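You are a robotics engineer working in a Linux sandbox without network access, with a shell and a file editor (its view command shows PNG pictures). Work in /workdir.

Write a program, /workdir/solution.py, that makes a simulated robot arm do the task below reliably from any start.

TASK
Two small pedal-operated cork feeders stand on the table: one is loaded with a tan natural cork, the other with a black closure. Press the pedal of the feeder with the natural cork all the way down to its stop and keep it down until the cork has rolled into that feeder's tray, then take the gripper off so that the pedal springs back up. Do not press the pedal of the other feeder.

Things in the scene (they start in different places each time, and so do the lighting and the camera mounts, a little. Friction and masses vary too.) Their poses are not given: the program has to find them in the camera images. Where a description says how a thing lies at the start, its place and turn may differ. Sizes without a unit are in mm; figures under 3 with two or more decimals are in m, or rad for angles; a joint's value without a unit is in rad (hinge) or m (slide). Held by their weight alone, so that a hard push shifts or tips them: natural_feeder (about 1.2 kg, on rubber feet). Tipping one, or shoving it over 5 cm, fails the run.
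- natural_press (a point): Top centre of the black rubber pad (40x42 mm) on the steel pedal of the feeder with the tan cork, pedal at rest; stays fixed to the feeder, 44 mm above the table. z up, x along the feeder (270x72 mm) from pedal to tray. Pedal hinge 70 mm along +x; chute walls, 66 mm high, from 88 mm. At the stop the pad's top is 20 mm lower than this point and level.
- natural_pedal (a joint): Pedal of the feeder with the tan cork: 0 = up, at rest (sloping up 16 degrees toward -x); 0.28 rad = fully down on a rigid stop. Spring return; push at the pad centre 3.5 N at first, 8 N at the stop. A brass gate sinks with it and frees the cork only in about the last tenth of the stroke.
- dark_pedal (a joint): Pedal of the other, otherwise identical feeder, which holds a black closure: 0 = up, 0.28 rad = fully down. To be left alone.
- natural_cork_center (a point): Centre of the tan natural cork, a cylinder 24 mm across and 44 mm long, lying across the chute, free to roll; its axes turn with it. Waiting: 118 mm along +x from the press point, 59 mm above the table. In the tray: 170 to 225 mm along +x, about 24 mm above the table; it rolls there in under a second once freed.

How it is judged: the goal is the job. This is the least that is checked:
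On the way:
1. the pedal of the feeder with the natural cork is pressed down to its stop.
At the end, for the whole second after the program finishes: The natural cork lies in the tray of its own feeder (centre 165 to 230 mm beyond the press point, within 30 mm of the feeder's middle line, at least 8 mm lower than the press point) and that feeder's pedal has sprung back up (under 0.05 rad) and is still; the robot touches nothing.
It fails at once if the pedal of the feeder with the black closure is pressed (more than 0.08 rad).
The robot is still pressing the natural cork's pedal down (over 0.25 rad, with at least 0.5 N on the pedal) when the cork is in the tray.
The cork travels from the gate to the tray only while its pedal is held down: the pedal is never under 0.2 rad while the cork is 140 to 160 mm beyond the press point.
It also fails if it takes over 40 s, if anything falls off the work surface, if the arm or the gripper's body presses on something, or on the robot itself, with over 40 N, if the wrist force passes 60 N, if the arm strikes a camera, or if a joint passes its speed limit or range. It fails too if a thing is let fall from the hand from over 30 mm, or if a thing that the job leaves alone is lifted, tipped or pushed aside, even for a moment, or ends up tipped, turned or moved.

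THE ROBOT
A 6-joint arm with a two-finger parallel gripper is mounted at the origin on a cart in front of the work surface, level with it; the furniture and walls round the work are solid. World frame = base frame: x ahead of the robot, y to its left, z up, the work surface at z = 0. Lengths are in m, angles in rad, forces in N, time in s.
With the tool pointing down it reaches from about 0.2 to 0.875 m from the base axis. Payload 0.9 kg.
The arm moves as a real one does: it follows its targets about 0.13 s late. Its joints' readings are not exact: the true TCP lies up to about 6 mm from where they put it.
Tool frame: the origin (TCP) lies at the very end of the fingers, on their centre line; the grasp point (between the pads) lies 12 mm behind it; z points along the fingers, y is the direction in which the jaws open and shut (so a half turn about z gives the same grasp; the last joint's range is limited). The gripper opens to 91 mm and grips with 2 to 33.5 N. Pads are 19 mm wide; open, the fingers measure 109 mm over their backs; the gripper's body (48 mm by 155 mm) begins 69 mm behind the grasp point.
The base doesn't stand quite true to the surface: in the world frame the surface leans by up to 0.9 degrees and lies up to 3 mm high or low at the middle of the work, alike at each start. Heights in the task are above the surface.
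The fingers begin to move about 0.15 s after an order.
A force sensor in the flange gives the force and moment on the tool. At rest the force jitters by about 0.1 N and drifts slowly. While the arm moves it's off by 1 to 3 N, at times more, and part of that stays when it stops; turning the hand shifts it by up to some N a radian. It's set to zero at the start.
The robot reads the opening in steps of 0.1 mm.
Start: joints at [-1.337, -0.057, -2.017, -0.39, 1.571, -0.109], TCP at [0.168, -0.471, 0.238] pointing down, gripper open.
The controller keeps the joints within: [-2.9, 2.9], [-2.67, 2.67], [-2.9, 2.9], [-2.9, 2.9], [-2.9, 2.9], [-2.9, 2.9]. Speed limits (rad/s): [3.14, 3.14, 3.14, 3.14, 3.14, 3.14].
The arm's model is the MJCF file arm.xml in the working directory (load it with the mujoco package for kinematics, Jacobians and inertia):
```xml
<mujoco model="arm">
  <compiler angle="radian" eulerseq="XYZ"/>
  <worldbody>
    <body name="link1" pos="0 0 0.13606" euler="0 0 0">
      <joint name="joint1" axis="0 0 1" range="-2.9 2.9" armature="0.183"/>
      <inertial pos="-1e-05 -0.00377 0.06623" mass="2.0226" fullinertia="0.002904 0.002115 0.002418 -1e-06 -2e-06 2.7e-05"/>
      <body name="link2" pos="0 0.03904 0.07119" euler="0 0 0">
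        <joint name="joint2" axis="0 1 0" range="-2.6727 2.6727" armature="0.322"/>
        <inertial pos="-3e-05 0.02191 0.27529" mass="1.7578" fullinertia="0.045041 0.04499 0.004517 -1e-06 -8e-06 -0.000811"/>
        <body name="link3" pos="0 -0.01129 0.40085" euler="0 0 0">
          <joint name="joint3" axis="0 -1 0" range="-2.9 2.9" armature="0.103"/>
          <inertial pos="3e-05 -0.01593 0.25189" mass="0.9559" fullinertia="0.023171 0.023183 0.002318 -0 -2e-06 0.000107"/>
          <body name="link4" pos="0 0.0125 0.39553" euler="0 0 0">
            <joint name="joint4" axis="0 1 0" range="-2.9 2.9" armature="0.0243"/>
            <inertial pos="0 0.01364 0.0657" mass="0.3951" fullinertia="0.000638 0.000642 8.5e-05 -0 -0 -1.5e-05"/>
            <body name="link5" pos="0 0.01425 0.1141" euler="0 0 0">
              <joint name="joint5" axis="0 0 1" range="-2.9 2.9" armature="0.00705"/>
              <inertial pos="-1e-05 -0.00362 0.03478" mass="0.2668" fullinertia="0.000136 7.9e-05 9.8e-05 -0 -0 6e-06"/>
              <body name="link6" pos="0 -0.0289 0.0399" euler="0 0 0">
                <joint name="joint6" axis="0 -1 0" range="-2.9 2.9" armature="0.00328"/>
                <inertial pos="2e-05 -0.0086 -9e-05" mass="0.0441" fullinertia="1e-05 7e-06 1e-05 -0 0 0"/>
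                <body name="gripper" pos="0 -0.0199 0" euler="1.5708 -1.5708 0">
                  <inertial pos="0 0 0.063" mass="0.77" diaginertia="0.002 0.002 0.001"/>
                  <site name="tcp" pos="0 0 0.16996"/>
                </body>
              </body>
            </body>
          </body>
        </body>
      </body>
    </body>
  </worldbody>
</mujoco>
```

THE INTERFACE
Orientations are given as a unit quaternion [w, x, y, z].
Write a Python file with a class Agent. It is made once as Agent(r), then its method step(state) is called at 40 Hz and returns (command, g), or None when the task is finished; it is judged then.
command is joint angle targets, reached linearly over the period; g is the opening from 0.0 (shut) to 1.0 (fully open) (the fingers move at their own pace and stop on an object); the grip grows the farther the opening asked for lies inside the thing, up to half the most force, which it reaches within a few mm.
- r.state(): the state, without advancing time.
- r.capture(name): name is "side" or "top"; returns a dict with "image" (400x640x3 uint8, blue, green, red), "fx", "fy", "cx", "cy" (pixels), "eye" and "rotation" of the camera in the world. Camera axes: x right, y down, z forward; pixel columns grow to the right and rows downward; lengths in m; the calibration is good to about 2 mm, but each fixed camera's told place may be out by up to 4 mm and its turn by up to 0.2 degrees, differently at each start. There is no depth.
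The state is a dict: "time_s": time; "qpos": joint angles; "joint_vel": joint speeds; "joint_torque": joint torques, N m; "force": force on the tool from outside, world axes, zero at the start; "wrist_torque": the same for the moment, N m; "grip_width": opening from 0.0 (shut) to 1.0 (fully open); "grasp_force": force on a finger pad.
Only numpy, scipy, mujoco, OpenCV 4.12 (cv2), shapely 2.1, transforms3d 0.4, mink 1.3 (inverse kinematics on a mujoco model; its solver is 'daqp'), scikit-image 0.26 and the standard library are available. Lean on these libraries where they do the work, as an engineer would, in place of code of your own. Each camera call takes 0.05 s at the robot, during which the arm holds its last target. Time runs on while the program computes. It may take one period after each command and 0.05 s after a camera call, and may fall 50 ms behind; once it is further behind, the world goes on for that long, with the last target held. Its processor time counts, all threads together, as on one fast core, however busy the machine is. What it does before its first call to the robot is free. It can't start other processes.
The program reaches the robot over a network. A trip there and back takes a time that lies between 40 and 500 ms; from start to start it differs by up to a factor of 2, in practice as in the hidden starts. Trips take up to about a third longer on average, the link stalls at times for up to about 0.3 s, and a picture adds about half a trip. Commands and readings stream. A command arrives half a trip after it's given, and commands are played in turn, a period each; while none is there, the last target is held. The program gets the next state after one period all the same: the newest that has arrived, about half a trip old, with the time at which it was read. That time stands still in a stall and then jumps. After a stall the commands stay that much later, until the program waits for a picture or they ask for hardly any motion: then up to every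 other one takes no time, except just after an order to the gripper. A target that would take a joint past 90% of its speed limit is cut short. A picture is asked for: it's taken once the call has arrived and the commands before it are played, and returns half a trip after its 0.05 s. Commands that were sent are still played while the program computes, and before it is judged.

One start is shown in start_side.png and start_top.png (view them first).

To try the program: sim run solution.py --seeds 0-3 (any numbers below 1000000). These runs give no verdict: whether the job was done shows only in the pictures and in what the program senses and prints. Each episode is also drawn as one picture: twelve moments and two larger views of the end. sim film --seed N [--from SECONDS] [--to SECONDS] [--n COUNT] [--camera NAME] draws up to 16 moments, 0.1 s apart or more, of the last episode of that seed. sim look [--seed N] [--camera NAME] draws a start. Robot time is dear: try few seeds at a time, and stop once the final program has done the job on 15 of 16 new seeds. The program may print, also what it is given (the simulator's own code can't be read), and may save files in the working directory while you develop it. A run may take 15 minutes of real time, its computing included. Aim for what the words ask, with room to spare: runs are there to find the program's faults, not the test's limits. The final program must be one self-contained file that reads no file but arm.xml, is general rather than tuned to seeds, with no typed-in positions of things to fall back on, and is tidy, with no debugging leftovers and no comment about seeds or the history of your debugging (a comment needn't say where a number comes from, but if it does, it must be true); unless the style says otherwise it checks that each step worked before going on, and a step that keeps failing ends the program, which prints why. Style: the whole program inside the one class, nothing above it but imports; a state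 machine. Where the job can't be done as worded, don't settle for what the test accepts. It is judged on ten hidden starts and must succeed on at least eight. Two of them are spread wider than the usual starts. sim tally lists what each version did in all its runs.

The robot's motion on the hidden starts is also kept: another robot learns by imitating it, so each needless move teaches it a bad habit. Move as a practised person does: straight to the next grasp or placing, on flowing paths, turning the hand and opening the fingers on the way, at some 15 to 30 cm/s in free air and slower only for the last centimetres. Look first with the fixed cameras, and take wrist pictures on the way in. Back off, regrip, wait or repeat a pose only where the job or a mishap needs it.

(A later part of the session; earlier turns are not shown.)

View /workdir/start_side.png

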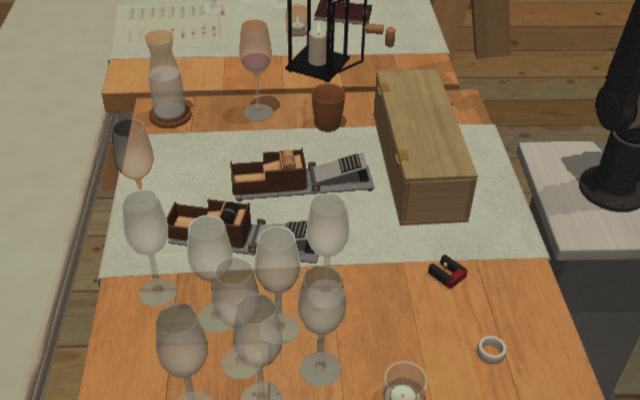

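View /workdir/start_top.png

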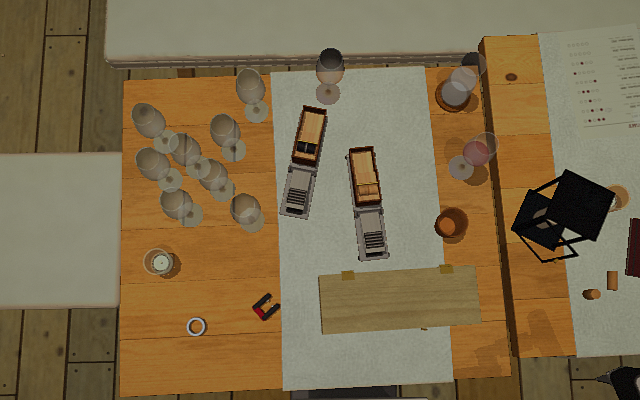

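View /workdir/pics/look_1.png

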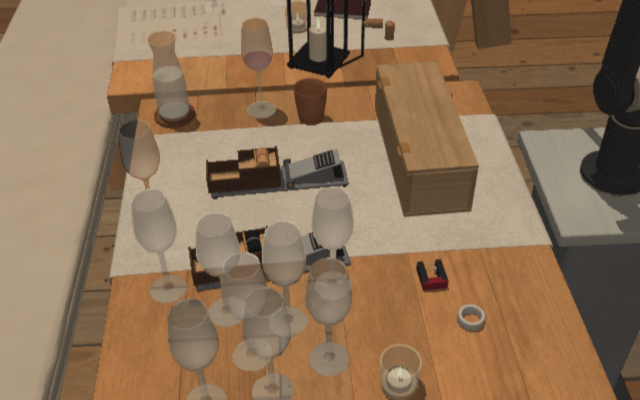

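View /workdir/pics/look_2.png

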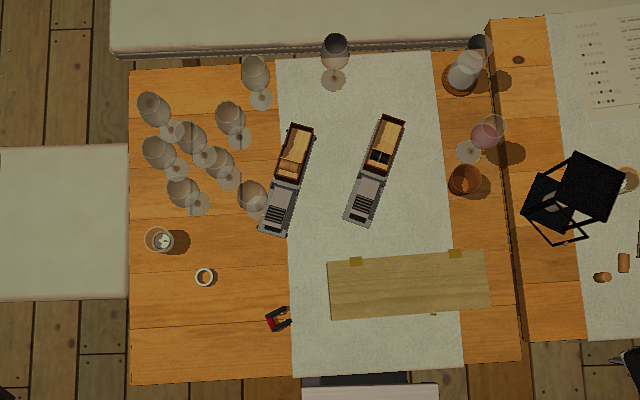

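```bash
cd /workdir; mkdir -p data; cat > grab.py <<'E'
import numpy as np, pickle, time
class Agent:
    def __init__(s, r):
        s.r=r
        d={'state':r.state()}
        for n in ('top','side'):
            d[n]=r.capture(n)
            print(n,{k:(np.round(v,4).tolist()) for k,v in d[n].items() if k!='image'}, r.state()['time_s'])
        print(d['state'])
        pickle.dump(d,open('data/g_%d.pkl'%(time.time()*1000),'wb'))
    def step(s, st): return None
E
sim run grab.py --seeds 0-3; ls data pics
for s in $(seq 4 27); do sim look --seed $s --camera top >/dev/null; cp pics/look_$s.png data/top_$s.png; done
python -c "
import cv2,numpy as np
for k in range(2):
  ims=[cv2.imread(f'data/top_{s}.png')[30:350,150:550] for s in range(4+12*k,16+12*k)]
  cv2.imwrite(f'm{k}.png',np.vstack([np.hstack(ims[i*4:i*4+4]) for i in range(3)]))
"
```

```text
seed 0: ran (2.05 s)
  peaks (forces smoothed over 0.04 s; joint_speed as a share of its limit): {'wrist_N': 0.13, 'joint_speed': 0.0}
  printed:
    top {'fx': 574.9138, 'fy': 574.9138, 'cx': 314.3032, 'cy': 200.4264, 'eye': [0.3407, 0.1379, 1.3623], 'rotation': [-0.0661, 0.7054, -0.7021, 0.0709]} 0.2667
    side {'fx': 751.0931, 'fy': 751.0931, 'cx': 326.5225, 'cy': 196.054, 'eye': [0.5999, 1.0994, 0.9483], 'rotation': [0.0005, 0.0234, 0.9102, -0.4135]} 0.6333
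    {'time_s': 0.0, 'qpos': array([-1.33588622, -0.05488055, -2.0200065 , -0.38684577,  1.57377393,
           -0.10924002]), 'joint_vel': array([ 0.00091918, -0.00059728, -0.00154728, -0.00082954, -0.00141197,
           -0.00011131]), 'joint_torque': array([-4.75170820e-02, -8.50790881e+00,  9.32228409e+00, -1.96311621e+00,
           -2.59762498e-02,  4.28758386e-03]), 'force': array([0., 0., 0.]), 'wrist_torque': array([-5.90618834e-05, -8.31019568e-04,  5.02692379e-04]), 'grasp_force': 0.0, 'grip_width': 0.9996929151129633}
seed 1: ran (1.88 s)
  peaks (forces smoothed over 0.04 s; joint_speed as a share of its limit): {'wrist_N': 0.13, 'joint_speed': 0.0}
  printed:
    top {'fx': 574.9138, 'fy': 574.9138, 'cx': 314.3032, 'cy': 200.4264, 'eye': [0.3429, 0.1265, 1.3594], 'rotation': [0.056, -0.698, 0.711, -0.0638]} 0.2083
    side {'fx': 751.0931, 'fy': 751.0931, 'cx': 326.5225, 'cy': 196.054, 'eye': [0.6172, 1.1047, 0.9714], 'rotation': [-0.0044, 0.0298, 0.9128, -0.4074]} 0.5083
    {'time_s': 0.0, 'qpos': array([-1.33588213, -0.0548768 , -2.0200122 , -0.38684984,  1.57377509,
           -0.10922921]), 'joint_vel': array([-0.0002317 ,  0.00021401, -0.00130182, -0.00020616,  0.00179057,
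            0.00134084]), 'joint_torque': array([-0.04520722, -8.52187654,  9.327556  , -1.96153435, -0.0142057 ,
            0.00994612]), 'force': array([0., 0., 0.]), 'wrist_torque': array([0.00963199, 0.00642096, 0.00362944]), 'grasp_force': 0.0, 'grip_width': 0.9996929151129633}
seed 2: ran (1.95 s)
  peaks (forces smoothed over 0.04 s; joint_speed as a share of its limit): {'wrist_N': 0.13, 'joint_speed': 0.0}
  printed:
    top {'fx': 574.9138, 'fy': 574.9138, 'cx': 314.3032, 'cy': 200.4264, 'eye': [0.3272, 0.12, 1.386], 'rotation': [0.0667, -0.6937, 0.7141, -0.0664]} 0.2333
    side {'fx': 751.0931, 'fy': 751.0931, 'cx': 326.5225, 'cy': 196.054, 'eye': [0.6218, 1.0984, 0.9662], 'rotation': [0.0026, 0.028, 0.9142, -0.4043]} 0.55
    {'time_s': 0.0, 'qpos': array([-1.33587663, -0.05487666, -2.02000957, -0.38684615,  1.57377064,
           -0.10922593]), 'joint_vel': array([-0.00043924, -0.00082508,  0.00117769,  0.00046358,  0.00098416,
           -0.00133505]), 'joint_torque': array([-4.74788167e-02, -8.53126580e+00,  9.32186783e+00, -1.96332856e+00,
           -2.50097302e-02, -7.64589876e-03]), 'force': array([0., 0., 0.]), 'wrist_torque': array([-0.00014786,  0.00139932,  0.00105522]), 'grasp_force': 0.0, 'grip_width': 0.9996929151129633}
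seed 3: ran (2.03 s)
  peaks (forces smoothed over 0.04 s; joint_speed as a share of its limit): {'wrist_N': 0.13, 'joint_speed': 0.0}
  printed:
    top {'fx': 574.9138, 'fy': 574.9138, 'cx': 314.3032, 'cy': 200.4264, 'eye': [0.3427, 0.1194, 1.3814], 'rotation': [0.0625, -0.6999, 0.7087, -0.0623]} 0.2583
    side {'fx': 751.0931, 'fy': 751.0931, 'cx': 326.5225, 'cy': 196.054, 'eye': [0.5994, 1.095, 0.9623], 'rotation': [-0.0053, -0.0008, 0.9159, -0.4014]} 0.625
    {'time_s': 0.0, 'qpos': array([-1.33588059, -0.0548774 , -2.02001366, -0.38684662,  1.57378059,
           -0.10923136]), 'joint_vel': array([-0.00071332,  0.00075217,  0.00030149,  0.00079487, -0.00035305,
           -0.00094423]), 'joint_torque': array([-5.63939458e-02, -8.54704068e+00,  9.31946814e+00, -1.95137838e+00,
           -1.99833010e-02, -1.50062562e-03]), 'force': array([0., 0., 0.]), 'wrist_torque': array([-0.00758273,  0.00118766,  0.00578051]), 'grasp_force': 0.0, 'grip_width': 0.9996929151129633}
4 run
data:
g_1799214733954.pkl
g_1799214734087.pkl
g_1799214734953.pkl
g_1799214735178.pkl

pics:
look_1.png
look_2.png
cp: cannot stat 'pics/look_4.png': No such file or directory
cp: cannot stat 'pics/look_5.png': No such file or directory
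cp: cannot stat 'pics/look_6.png': No such file or directory
cp: cannot stat 'pics/look_7.png': No such file or directory
cp: cannot stat 'pics/look_8.png': No such file or directory
cp: cannot stat 'pics/look_9.png': No such file or directory
cp: cannot stat 'pics/look_10.png': No such file or directory
cp: cannot stat 'pics/look_11.png': No such file or directory
cp: cannot stat 'pics/look_12.png': No such file or directory
cp: cannot stat 'pics/look_13.png': No such file or directory
cp: cannot stat 'pics/look_14.png': No such file or directory
cp: cannot stat 'pics/look_15.png': No such file or directory
cp: cannot stat 'pics/look_16.png': No such file or directory
cp: cannot stat 'pics/look_17.png': No such file or directory
cp: cannot stat 'pics/look_18.png': No such file or directory
cp: cannot stat 'pics/look_19.png': No such file or directory
cp: cannot stat 'pics/look_20.png': No such file or directory
cp: cannot stat 'pics/look_21.png': No such file or directory
cp: cannot stat 'pics/look_22.png': No such file or directory
cp: cannot stat 'pics/look_23.png': No such file or directory
cp: cannot stat 'pics/look_24.png': No such file or directory
cp: cannot stat 'pics/look_25.png': No such file or directory
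cp: cannot stat 'pics/look_26.png': No such file or directory
cp: cannot stat 'pics/look_27.png': No such file or directory
[ WARN:0@0.017] global loadsave.cpp:275 findDecoder imread_('data/top_4.png'): can't open/read file: check file path/integrity
Traceback (most recent call last):
  File "<string>", line 4, in <module>
    ims=[cv2.imread(f'data/top_{s}.png')[30:350,150:550] for s in range(4+12*k,16+12*k)]
         ~~~~~~~~~~~~~~~~~~~~~~~~~~~~~~~^^^^^^^^^^^^^^^^
TypeError: 'NoneType' object is not subscriptable
```

```bash
cd /workdir; sim look --seed 4 --camera top; ls -la pics
```

```text
picture: /workdir/pics/look_27.png
total 9888
drwxr-xr-x 2 agent agent   4096 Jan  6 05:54 .
drwxr-xr-x 4 agent agent   4096 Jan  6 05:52 ..
-rw-r--r-- 1 agent agent 335456 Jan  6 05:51 look_1.png
-rw-r--r-- 1 agent agent 376217 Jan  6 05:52 look_10.png
-rw-r--r-- 1 agent agent 377886 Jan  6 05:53 look_11.png
-rw-r--r-- 1 agent agent 372122 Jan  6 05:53 look_12.png
-rw-r--r-- 1 agent agent 373855 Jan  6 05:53 look_13.png
-rw-r--r-- 1 agent agent 366550 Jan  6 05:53 look_14.png
-rw-r--r-- 1 agent agent 374029 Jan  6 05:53 look_15.png
-rw-r--r-- 1 agent agent 370807 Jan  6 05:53 look_16.png
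-rw-r--r-- 1 agent agent 380575 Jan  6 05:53 look_17.png
-rw-r--r-- 1 agent agent 377886 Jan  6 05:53 look_18.png
-rw-r--r-- 1 agent agent 374235 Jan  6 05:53 look_19.png
-rw-r--r-- 1 agent agent 383027 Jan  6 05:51 look_2.png
-rw-r--r-- 1 agent agent 369011 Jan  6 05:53 look_20.png
-rw-r--r-- 1 agent agent 369554 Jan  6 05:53 look_21.png
-rw-r--r-- 1 agent agent 380355 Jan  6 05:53 look_22.png
-rw-r--r-- 1 agent agent 376333 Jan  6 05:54 look_23.png
-rw-r--r-- 1 agent agent 367989 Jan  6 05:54 look_24.png
-rw-r--r-- 1 agent agent 368020 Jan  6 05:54 look_25.png
-rw-r--r-- 1 agent agent 377082 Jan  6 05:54 look_26.png
-rw-r--r-- 1 agent agent 376327 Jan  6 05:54 look_27.png
-rw-r--r-- 1 agent agent 376327 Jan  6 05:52 look_3.png
-rw-r--r-- 1 agent agent 378003 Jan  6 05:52 look_4.png
-rw-r--r-- 1 agent agent 366923 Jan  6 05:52 look_5.png
-rw-r--r-- 1 agent agent 379348 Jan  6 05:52 look_6.png
-rw-r--r-- 1 agent agent 376140 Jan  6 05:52 look_7.png
-rw-r--r-- 1 agent agent 372644 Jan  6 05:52 look_8.png
-rw-r--r-- 1 agent agent 375275 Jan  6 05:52 look_9.png
```

```bash
cd /workdir; for s in $(seq 4 27); do cp pics/look_$((s-1)).png data/top_$s.png; done
python -c "
import cv2,numpy as np,pickle,glob
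for k in range(2):
  ims=[cv2.imread(f'data/top_{s}.png')[30:350,150:550] for s in range(4+12*k,16+12*k)]
  cv2.imwrite(f'm{k}.png',np.vstack([np.hstack(ims[i*4:i*4+4]) for i in range(3)]))
ds=[pickle.load(open(f,'rb')) for f in sorted(glob.glob('data/g_*'))]
for d in ds: print(d['top']['eye'])
cv2.imwrite('z.png',np.vstack([np.hstack([cv2.resize(d['top']['image'][80:280,230:430],None,fx=4,fy=4,interpolation=cv2.INTER_CUBIC),cv2.resize(d['side']['image'][120:320,150:400],None,fx=4,fy=4,interpolation=cv2.INTER_CUBIC)]) for d in ds[:2]]))
"
```

View /workdir/m0.png

View /workdir/m1.png

View /workdir/z.png

```text
[0.34293915 0.12646455 1.35944135]
[0.32720886 0.12002141 1.38596025]
[0.34066259 0.13792355 1.36226207]
[0.34273485 0.11944921 1.38144693]
```

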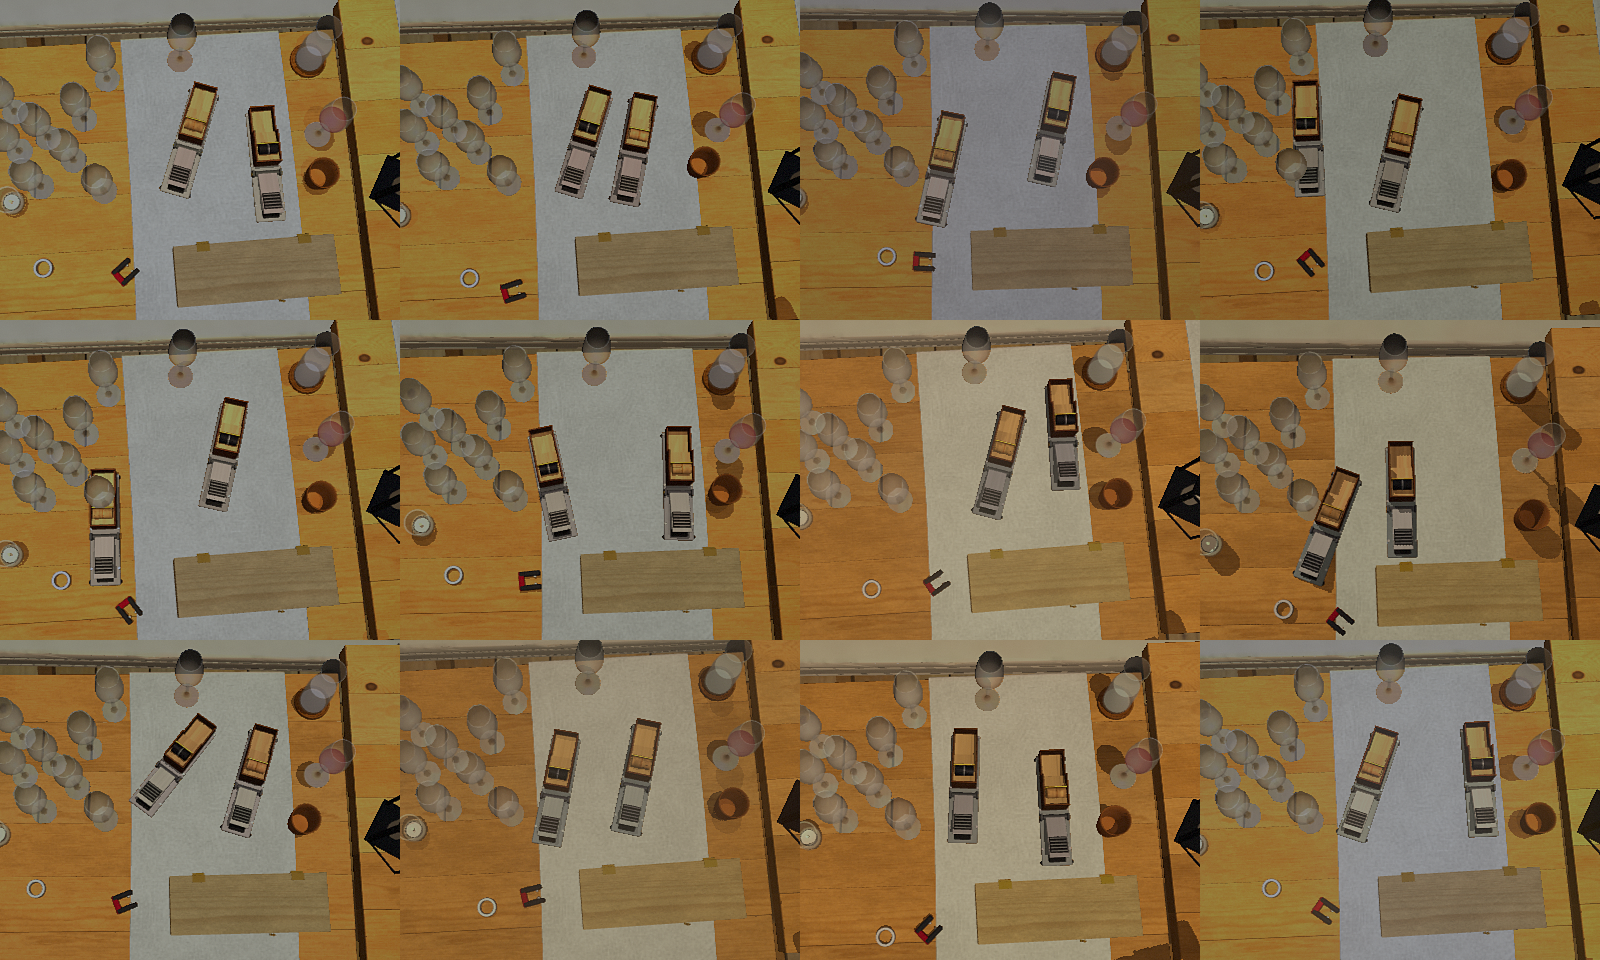

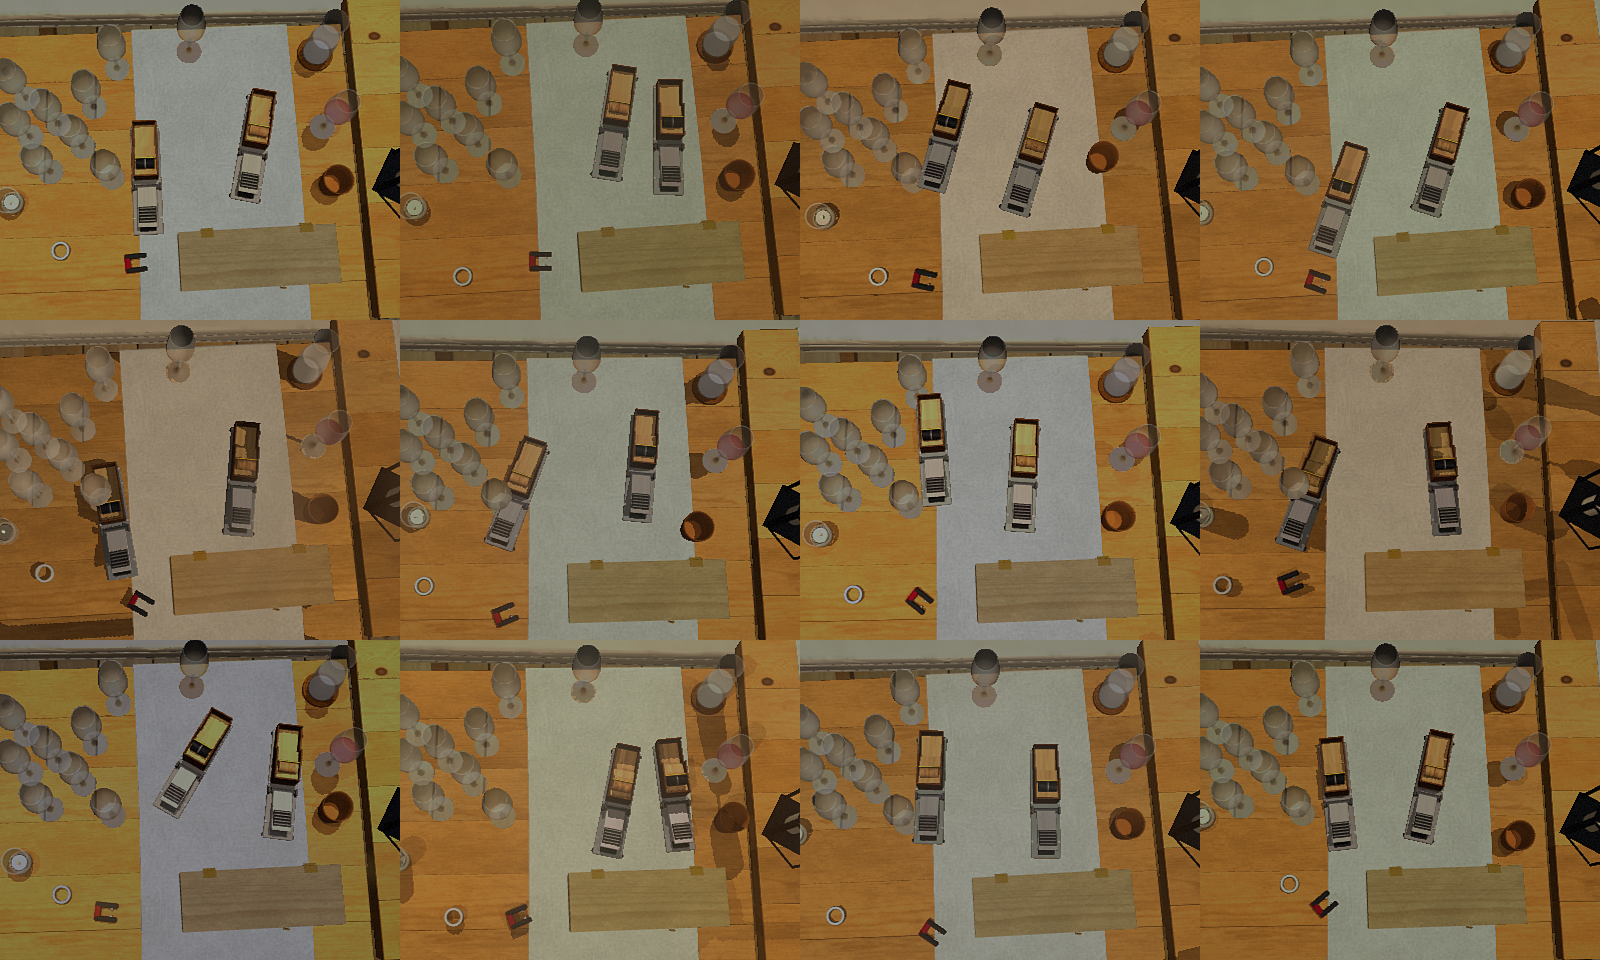

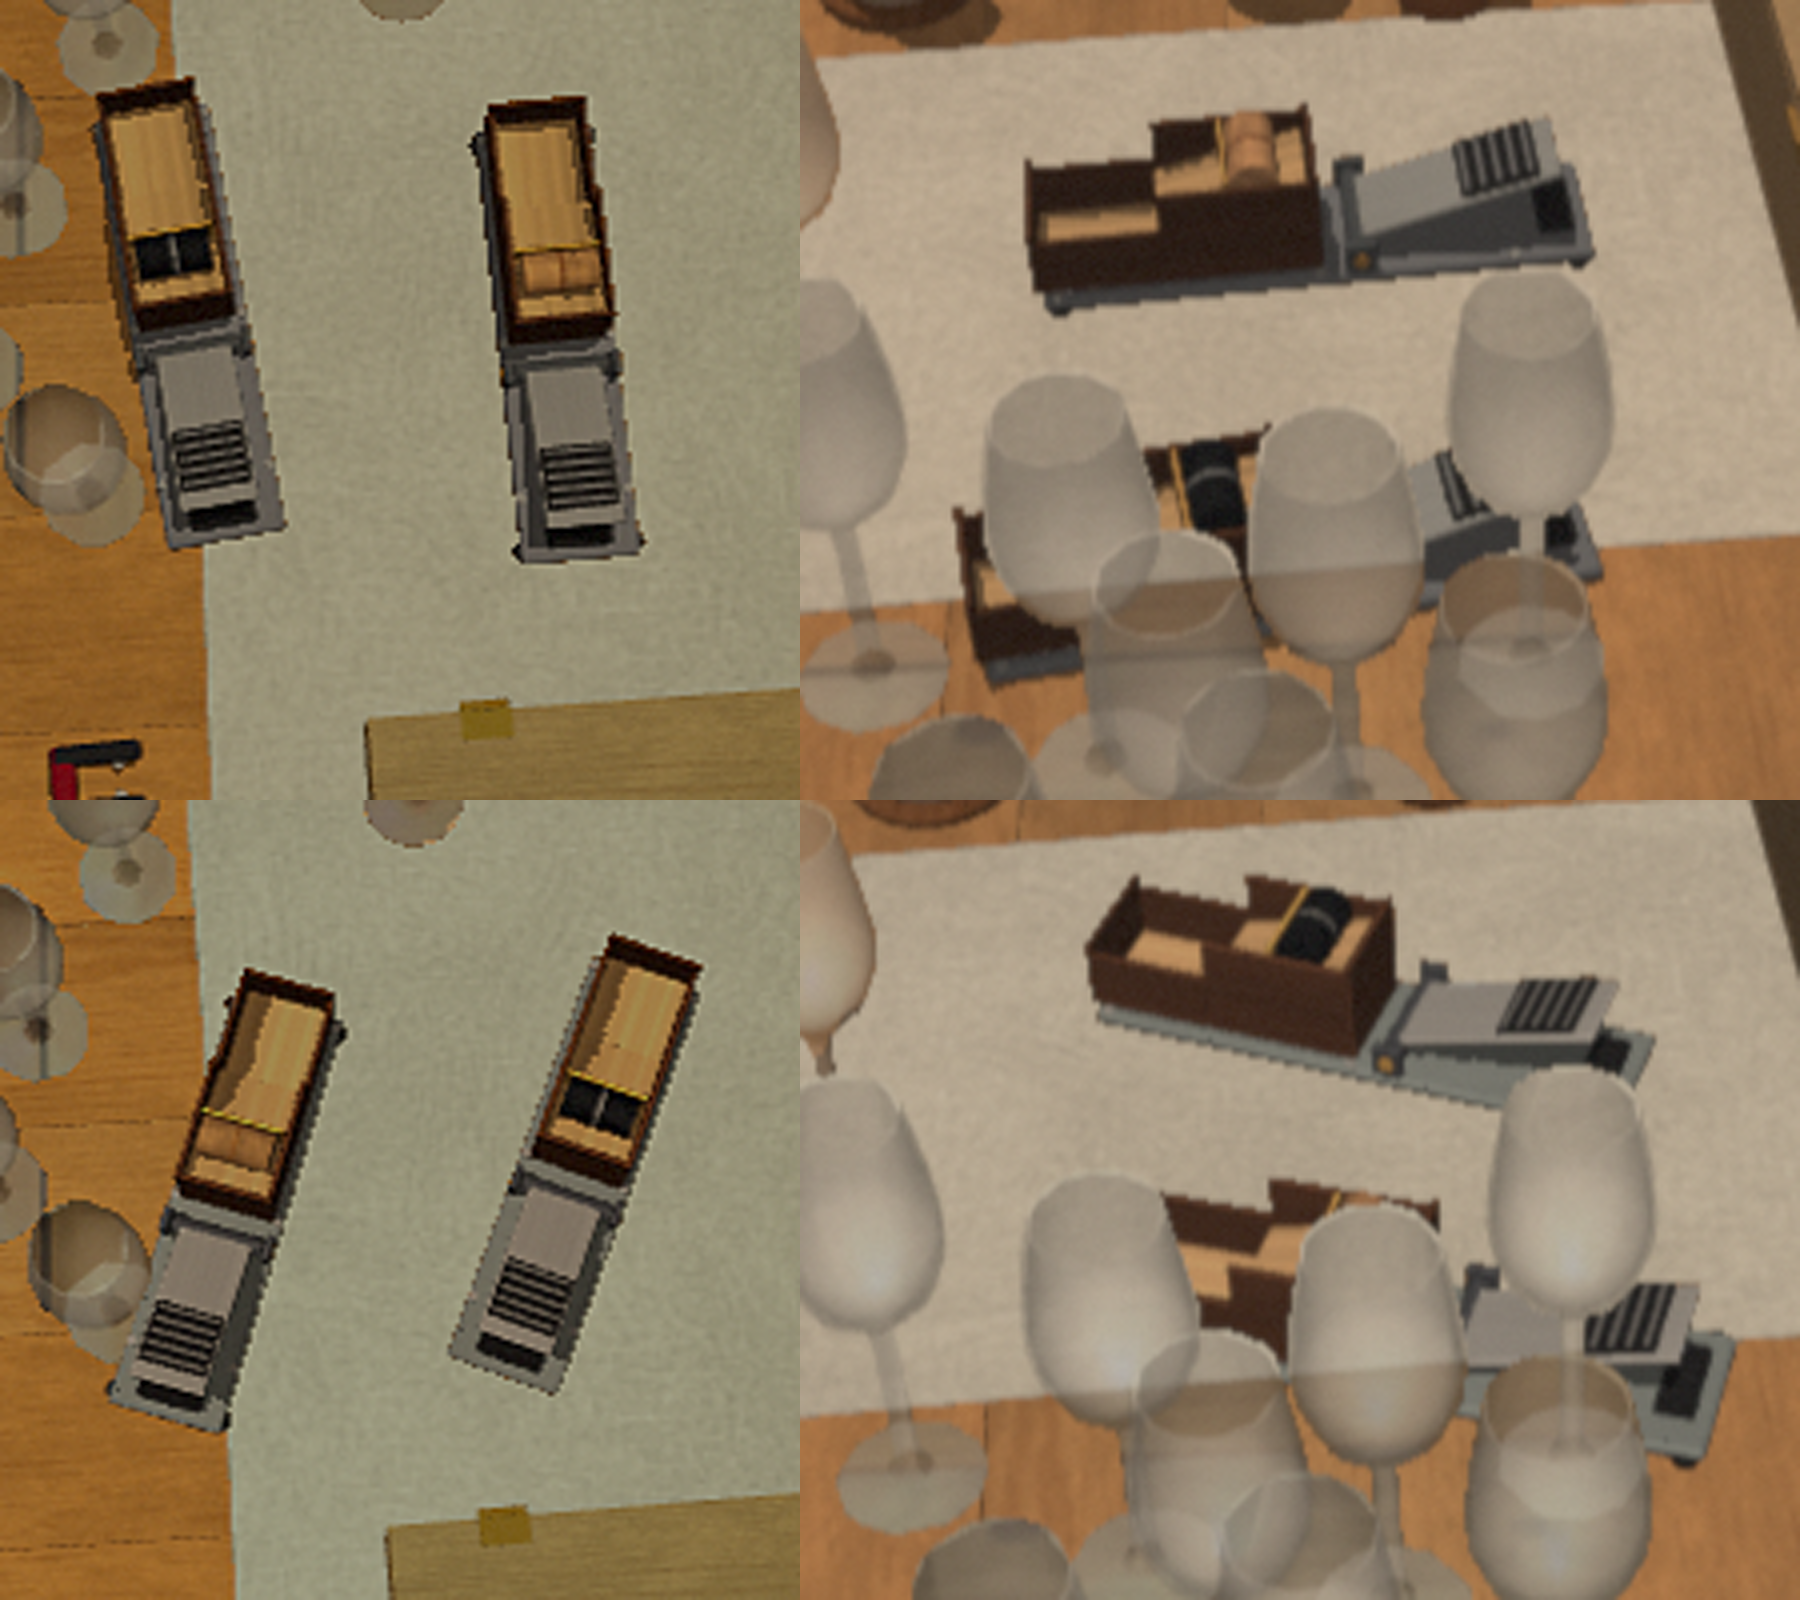

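```bash
cd /workdir; cat > util.py <<'E'
import cv2,numpy as np,pickle,glob
from transforms3d.quaternions import quat2mat
def load(): return [pickle.load(open(f,'rb')) for f in sorted(glob.glob('data/g_*'))]
def proj(c,P):
    p=(np.asarray(P,float)-c['eye'])@quat2mat(c['rotation'])
    return np.stack([c['fx']*p[...,0]/p[...,2]+c['cx'],c['fy']*p[...,1]/p[...,2]+c['cy']],-1)
def ray(c,u,v):
    d=quat2mat(c['rotation'])@np.array([(u-c['cx'])/c['fx'],(v-c['cy'])/c['fy'],1]);return d/np.linalg.norm(d)
def back(c,u,v,z):
    d=ray(c,u,v);return c['eye']+d*(z-c['eye'][2])/d[2]
def tri(d,a,b):
    A=np.zeros((3,3));B=np.zeros(3)
    for c,p in((d['top'],a),(d['side'],b)):
        r=ray(c,*p);M=np.eye(3)-np.outer(r,r);A+=M;B+=M@c['eye']
    P=np.linalg.solve(A,B);return P.round(4),(proj(d['top'],P)-a).round(1)
E
python -c "
from util import *
d=load()[0]
for n in ('top','side'):
  im=cv2.resize(d[n]['image'],None,fx=3,fy=3,interpolation=cv2.INTER_CUBIC)
  for x in range(0,640,50): cv2.putText(im,str(x),(x*3,12),0,.5,(255,255,0)); cv2.line(im,(x*3+1,0),(x*3+1,1200),(255,255,0),1)
  for y in range(0,400,50): cv2.putText(im,str(y),(0,y*3),0,.5,(255,255,0)); cv2.line(im,(0,y*3+1),(1920,y*3+1),(255,255,0),1)
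  cv2.imwrite(n+'3.png',im)
"
```

View /workdir/top3.png

View /workdir/side3.png

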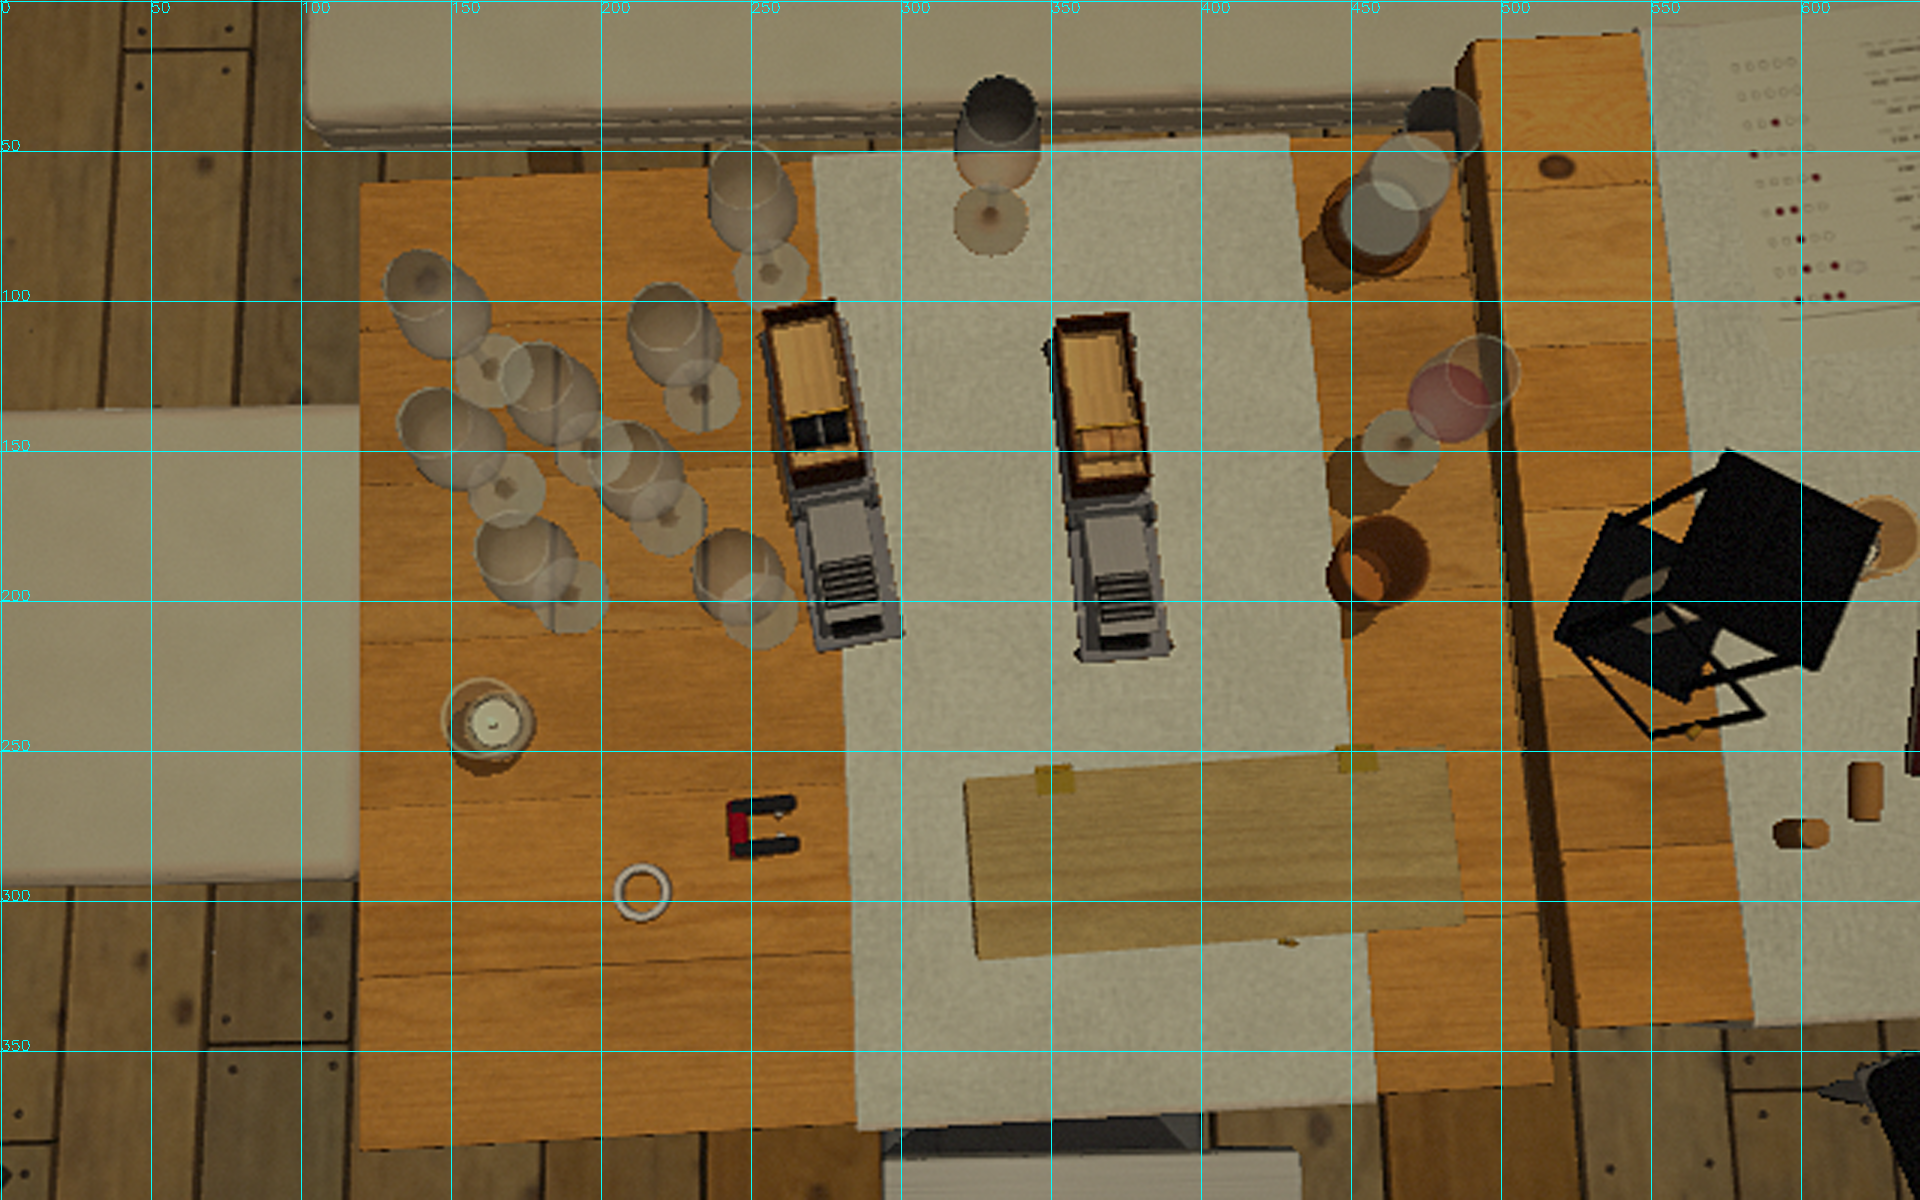

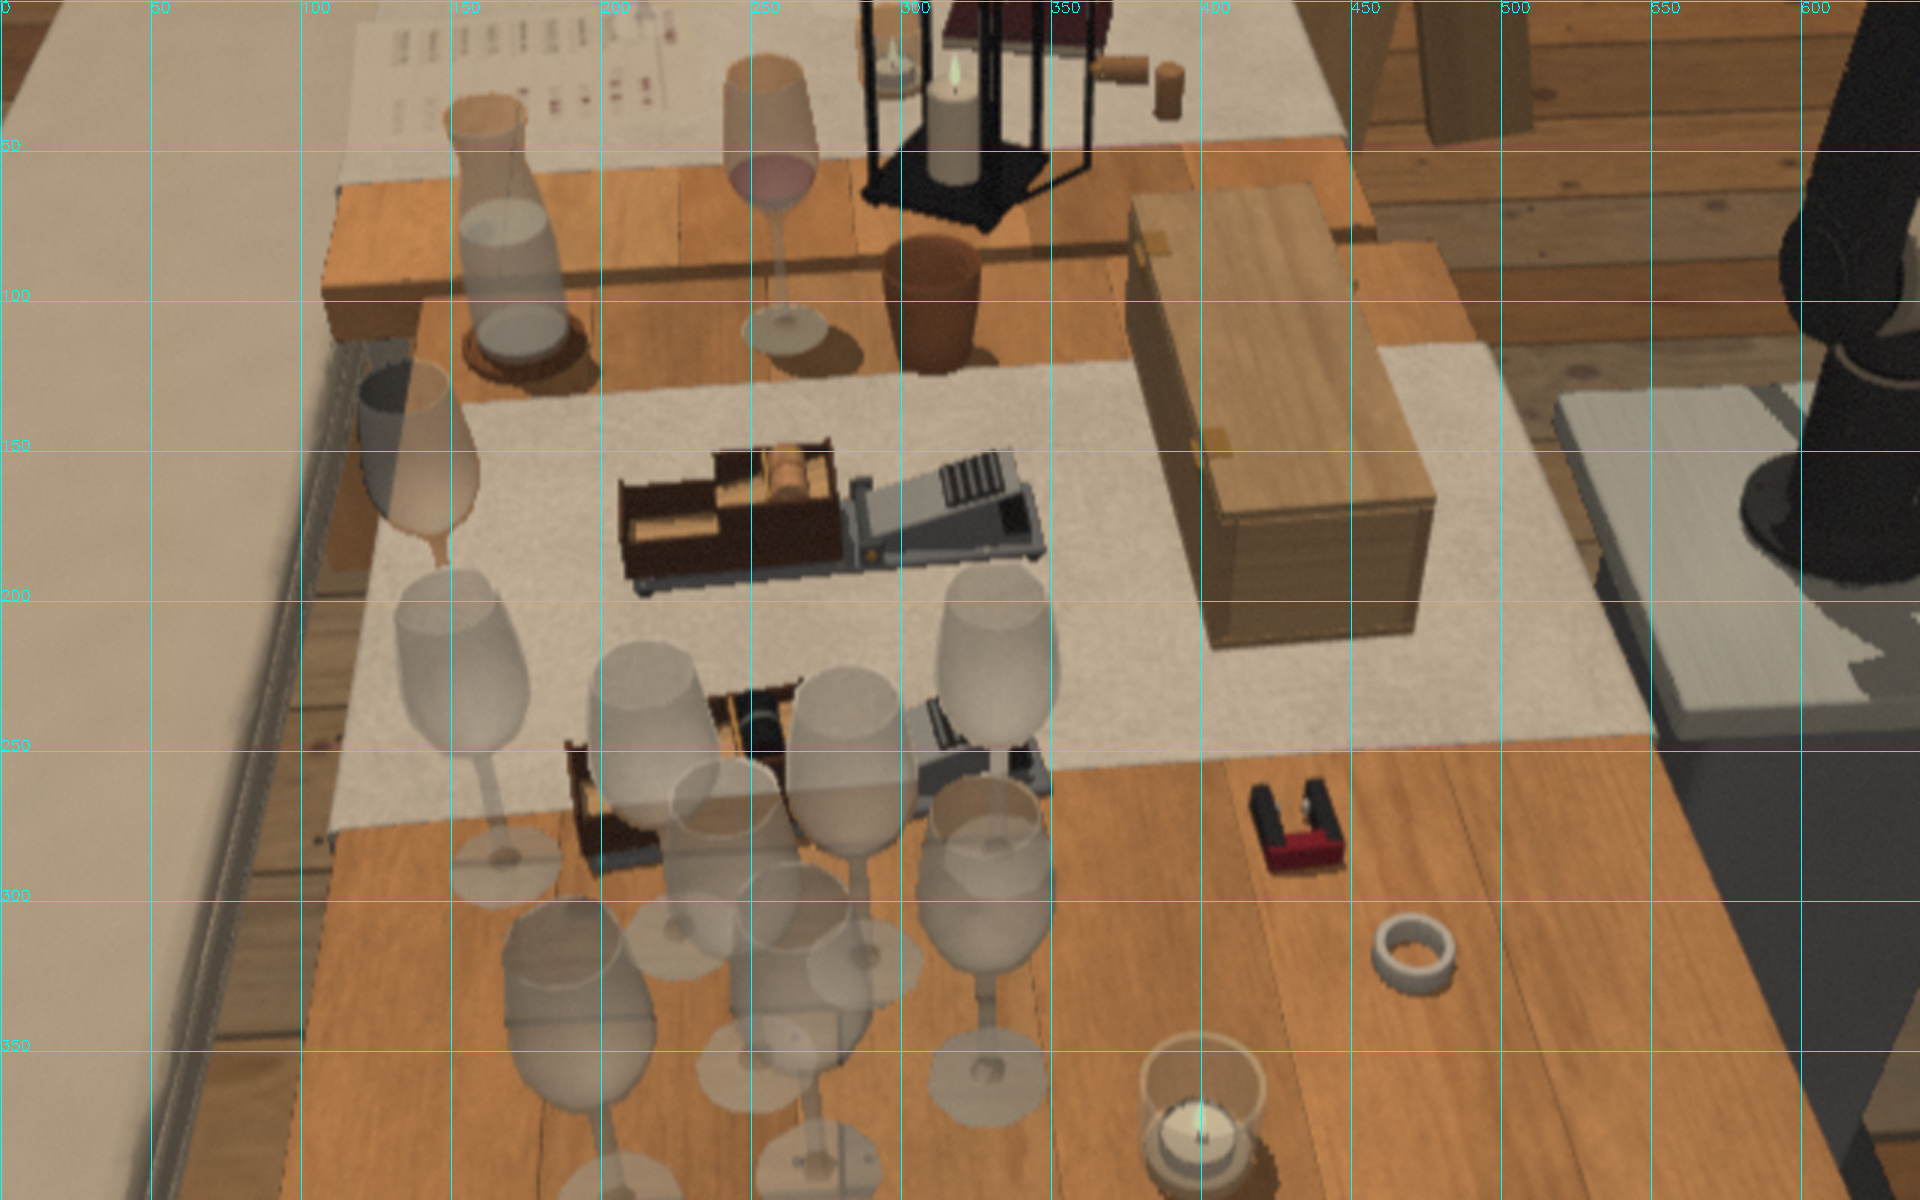

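```bash
cd /workdir; python -c "
from util import *
d=load()[0]
def T(n,a,b): print(n,*tri(d,(np.array(a)-1)/3,(np.array(b)-1)/3))
T('box near-left-top',(965,781),(1222,512))
T('box',(978,959),(1435,495))
T('box',(1447,748),(1132,197))
T('box',(1465,924),(1310,184))
T('glass foot',(760,611),(998,855))
T('glass rim',(732,564),(995,597))
T('pad',(1124,598),(972,479))
T('cork',(1111,443),(788,467))
T('cup rim',(1385,558),(931,262))
T('lantern base',(1556,636),(987,225))
T('redglass rim',(1483,372),(765,75))
for z in (.2,.25,.3):
  print(z,[back(d['top'],u/3,v/3,z).round(3) for u,v in [(1728,450),(1880,522),(1817,670),(1665,597),(1762,713)]])
print([back(d['top'],u/3,v/3,0).round(3) for u,v in [(1556,636),(1612,514),(1687,703),(1652,738)]])
print(back(d['top'],1790/3,1090/3,.238))
import mujoco
m=mujoco.MjModel.from_xml_path('arm.xml');da=mujoco.MjData(m);da.qpos[:]=d['state']['qpos'];mujoco.mj_forward(m,da);print(da.xpos.round(3),da.site_xpos,da.site_xmat.reshape(3,3).round(3))
"
python -c "
from util import *
ds=load()
# top and side crops, enlarged
d=ds[0]
a=cv2.resize(d['top']['image'][95:230,335:405],None,fx=9,fy=9,interpolation=cv2.INTER_NEAREST)
b=cv2.resize(d['side']['image'][135:205,200:355],None,fx=8,fy=8,interpolation=cv2.INTER_NEAREST)
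d=ds[1]
c=cv2.resize(d['side']['image'][130:205,215:370],None,fx=8,fy=8,interpolation=cv2.INTER_NEAREST)
im=np.zeros((1215,630+1240,3),np.uint8);im[:,:630]=a;im[:560,630:]=b;im[600:1200,630:]=c
cv2.imwrite('z.png',(255*(im/255)**.7).astype(np.uint8))
"
```

View /workdir/z.png

```text
box near-left-top [0.4277 0.0973 0.1167] [ 0.3 -1.2]
box [0.3011 0.091  0.1167] [ 0.2 -0.7]
box [ 0.4441 -0.2517  0.1154] [ 0.1 -0.8]
box [ 0.3182 -0.2551  0.1175] [ 0.1 -0.5]
glass foot [0.5721 0.2553 0.0043] [ 0.1 -0.7]
glass rim [0.5716 0.2555 0.202 ] [ 0.1 -0.8]
pad [ 0.5702 -0.0299  0.0476] [ 0.1 -0.8]
cork [ 0.6876 -0.0215  0.0716] [ 0.1 -0.9]
cup rim [ 0.5889 -0.2226  0.0885] [ 0.  -0.2]
lantern base [ 0.5394 -0.3735  0.0189] [ 0.2 -1.1]
redglass rim [ 0.6945 -0.2636  0.2166] [ 0.1 -0.6]
0.2 [array([ 0.638, -0.436,  0.2  ]), array([ 0.585, -0.537,  0.2  ]), array([ 0.483, -0.482,  0.2  ]), array([ 0.536, -0.383,  0.2  ]), array([ 0.455, -0.442,  0.2  ])]
0.25 [array([ 0.626, -0.412,  0.25 ]), array([ 0.575, -0.508,  0.25 ]), array([ 0.477, -0.456,  0.25 ]), array([ 0.527, -0.361,  0.25 ]), array([ 0.45 , -0.417,  0.25 ])]
0.3 [array([ 0.613, -0.388,  0.3  ]), array([ 0.565, -0.48 ,  0.3  ]), array([ 0.471, -0.43 ,  0.3  ]), array([ 0.519, -0.339,  0.3  ]), array([ 0.445, -0.393,  0.3  ])]
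[array([ 0.539, -0.381,  0.   ]), array([ 0.638, -0.434,  0.   ]), array([ 0.483, -0.481,  0.   ]), array([ 0.456, -0.45 ,  0.   ])]
[ 0.21204472 -0.41715589  0.238     ]
[[ 0.     0.     0.   ]
 [ 0.     0.     0.136]
 [ 0.038  0.009  0.207]
 [ 0.022  0.028  0.607]
 [ 0.119 -0.324  0.456]
 [ 0.159 -0.432  0.455]
 [ 0.169 -0.471  0.425]
 [ 0.169 -0.47   0.406]] [[ 0.16898012 -0.46909663  0.23562849]] [[ 0.337 -0.941  0.001]
 [-0.941 -0.337  0.008]
 [-0.007 -0.004 -1.   ]]
```

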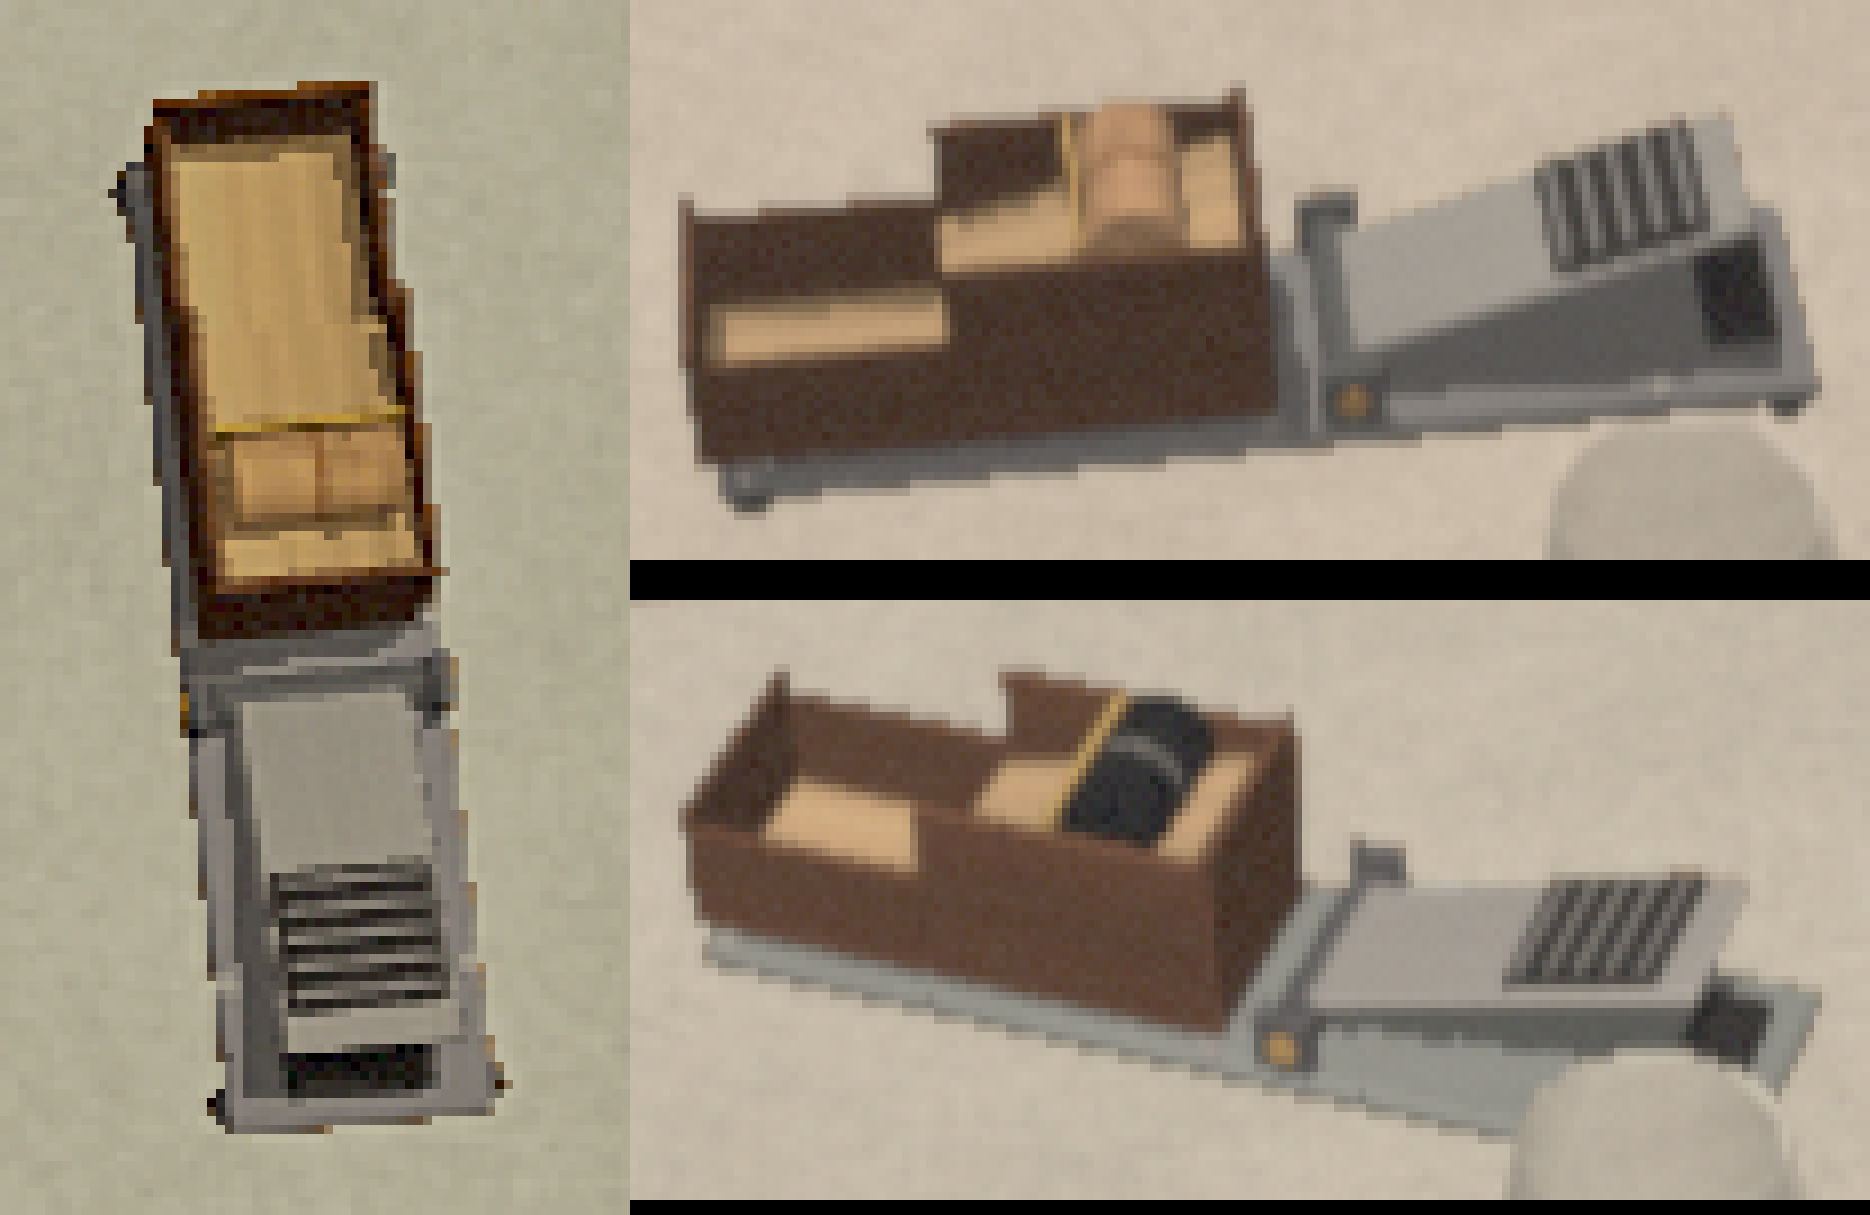

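```bash
cd /workdir; cat > collect.sh <<'E'
for s in $(seq $1 $2); do for c in top side; do
 [ -f data/${c}_$s.png ] && continue
 p=$(sim look --seed $s --camera $c | sed 's/picture: //'); cp $p data/${c}_$s.png
done; done
E
time bash collect.sh 0 79; ls data | wc -l
python -c "
from util import *
ds=load()
for d,s in zip(ds,(1,2,0,3)):
  for n in ('top','side'):
    a=cv2.imread(f'data/{n}_{s}.png').astype(float); print(s,n,np.abs(a-d[n]['image']).mean())
"
```

```text
164
1 top 1.39408203125
1 side 1.12763671875
2 top 1.3630286458333334
2 side 1.08630078125
0 top 1.3341966145833333
0 side 1.1271901041666668
3 top 1.3556627604166667
3 side 1.1616041666666668

real	12m16.407s
user	0m7.287s
sys	0m5.189s
```

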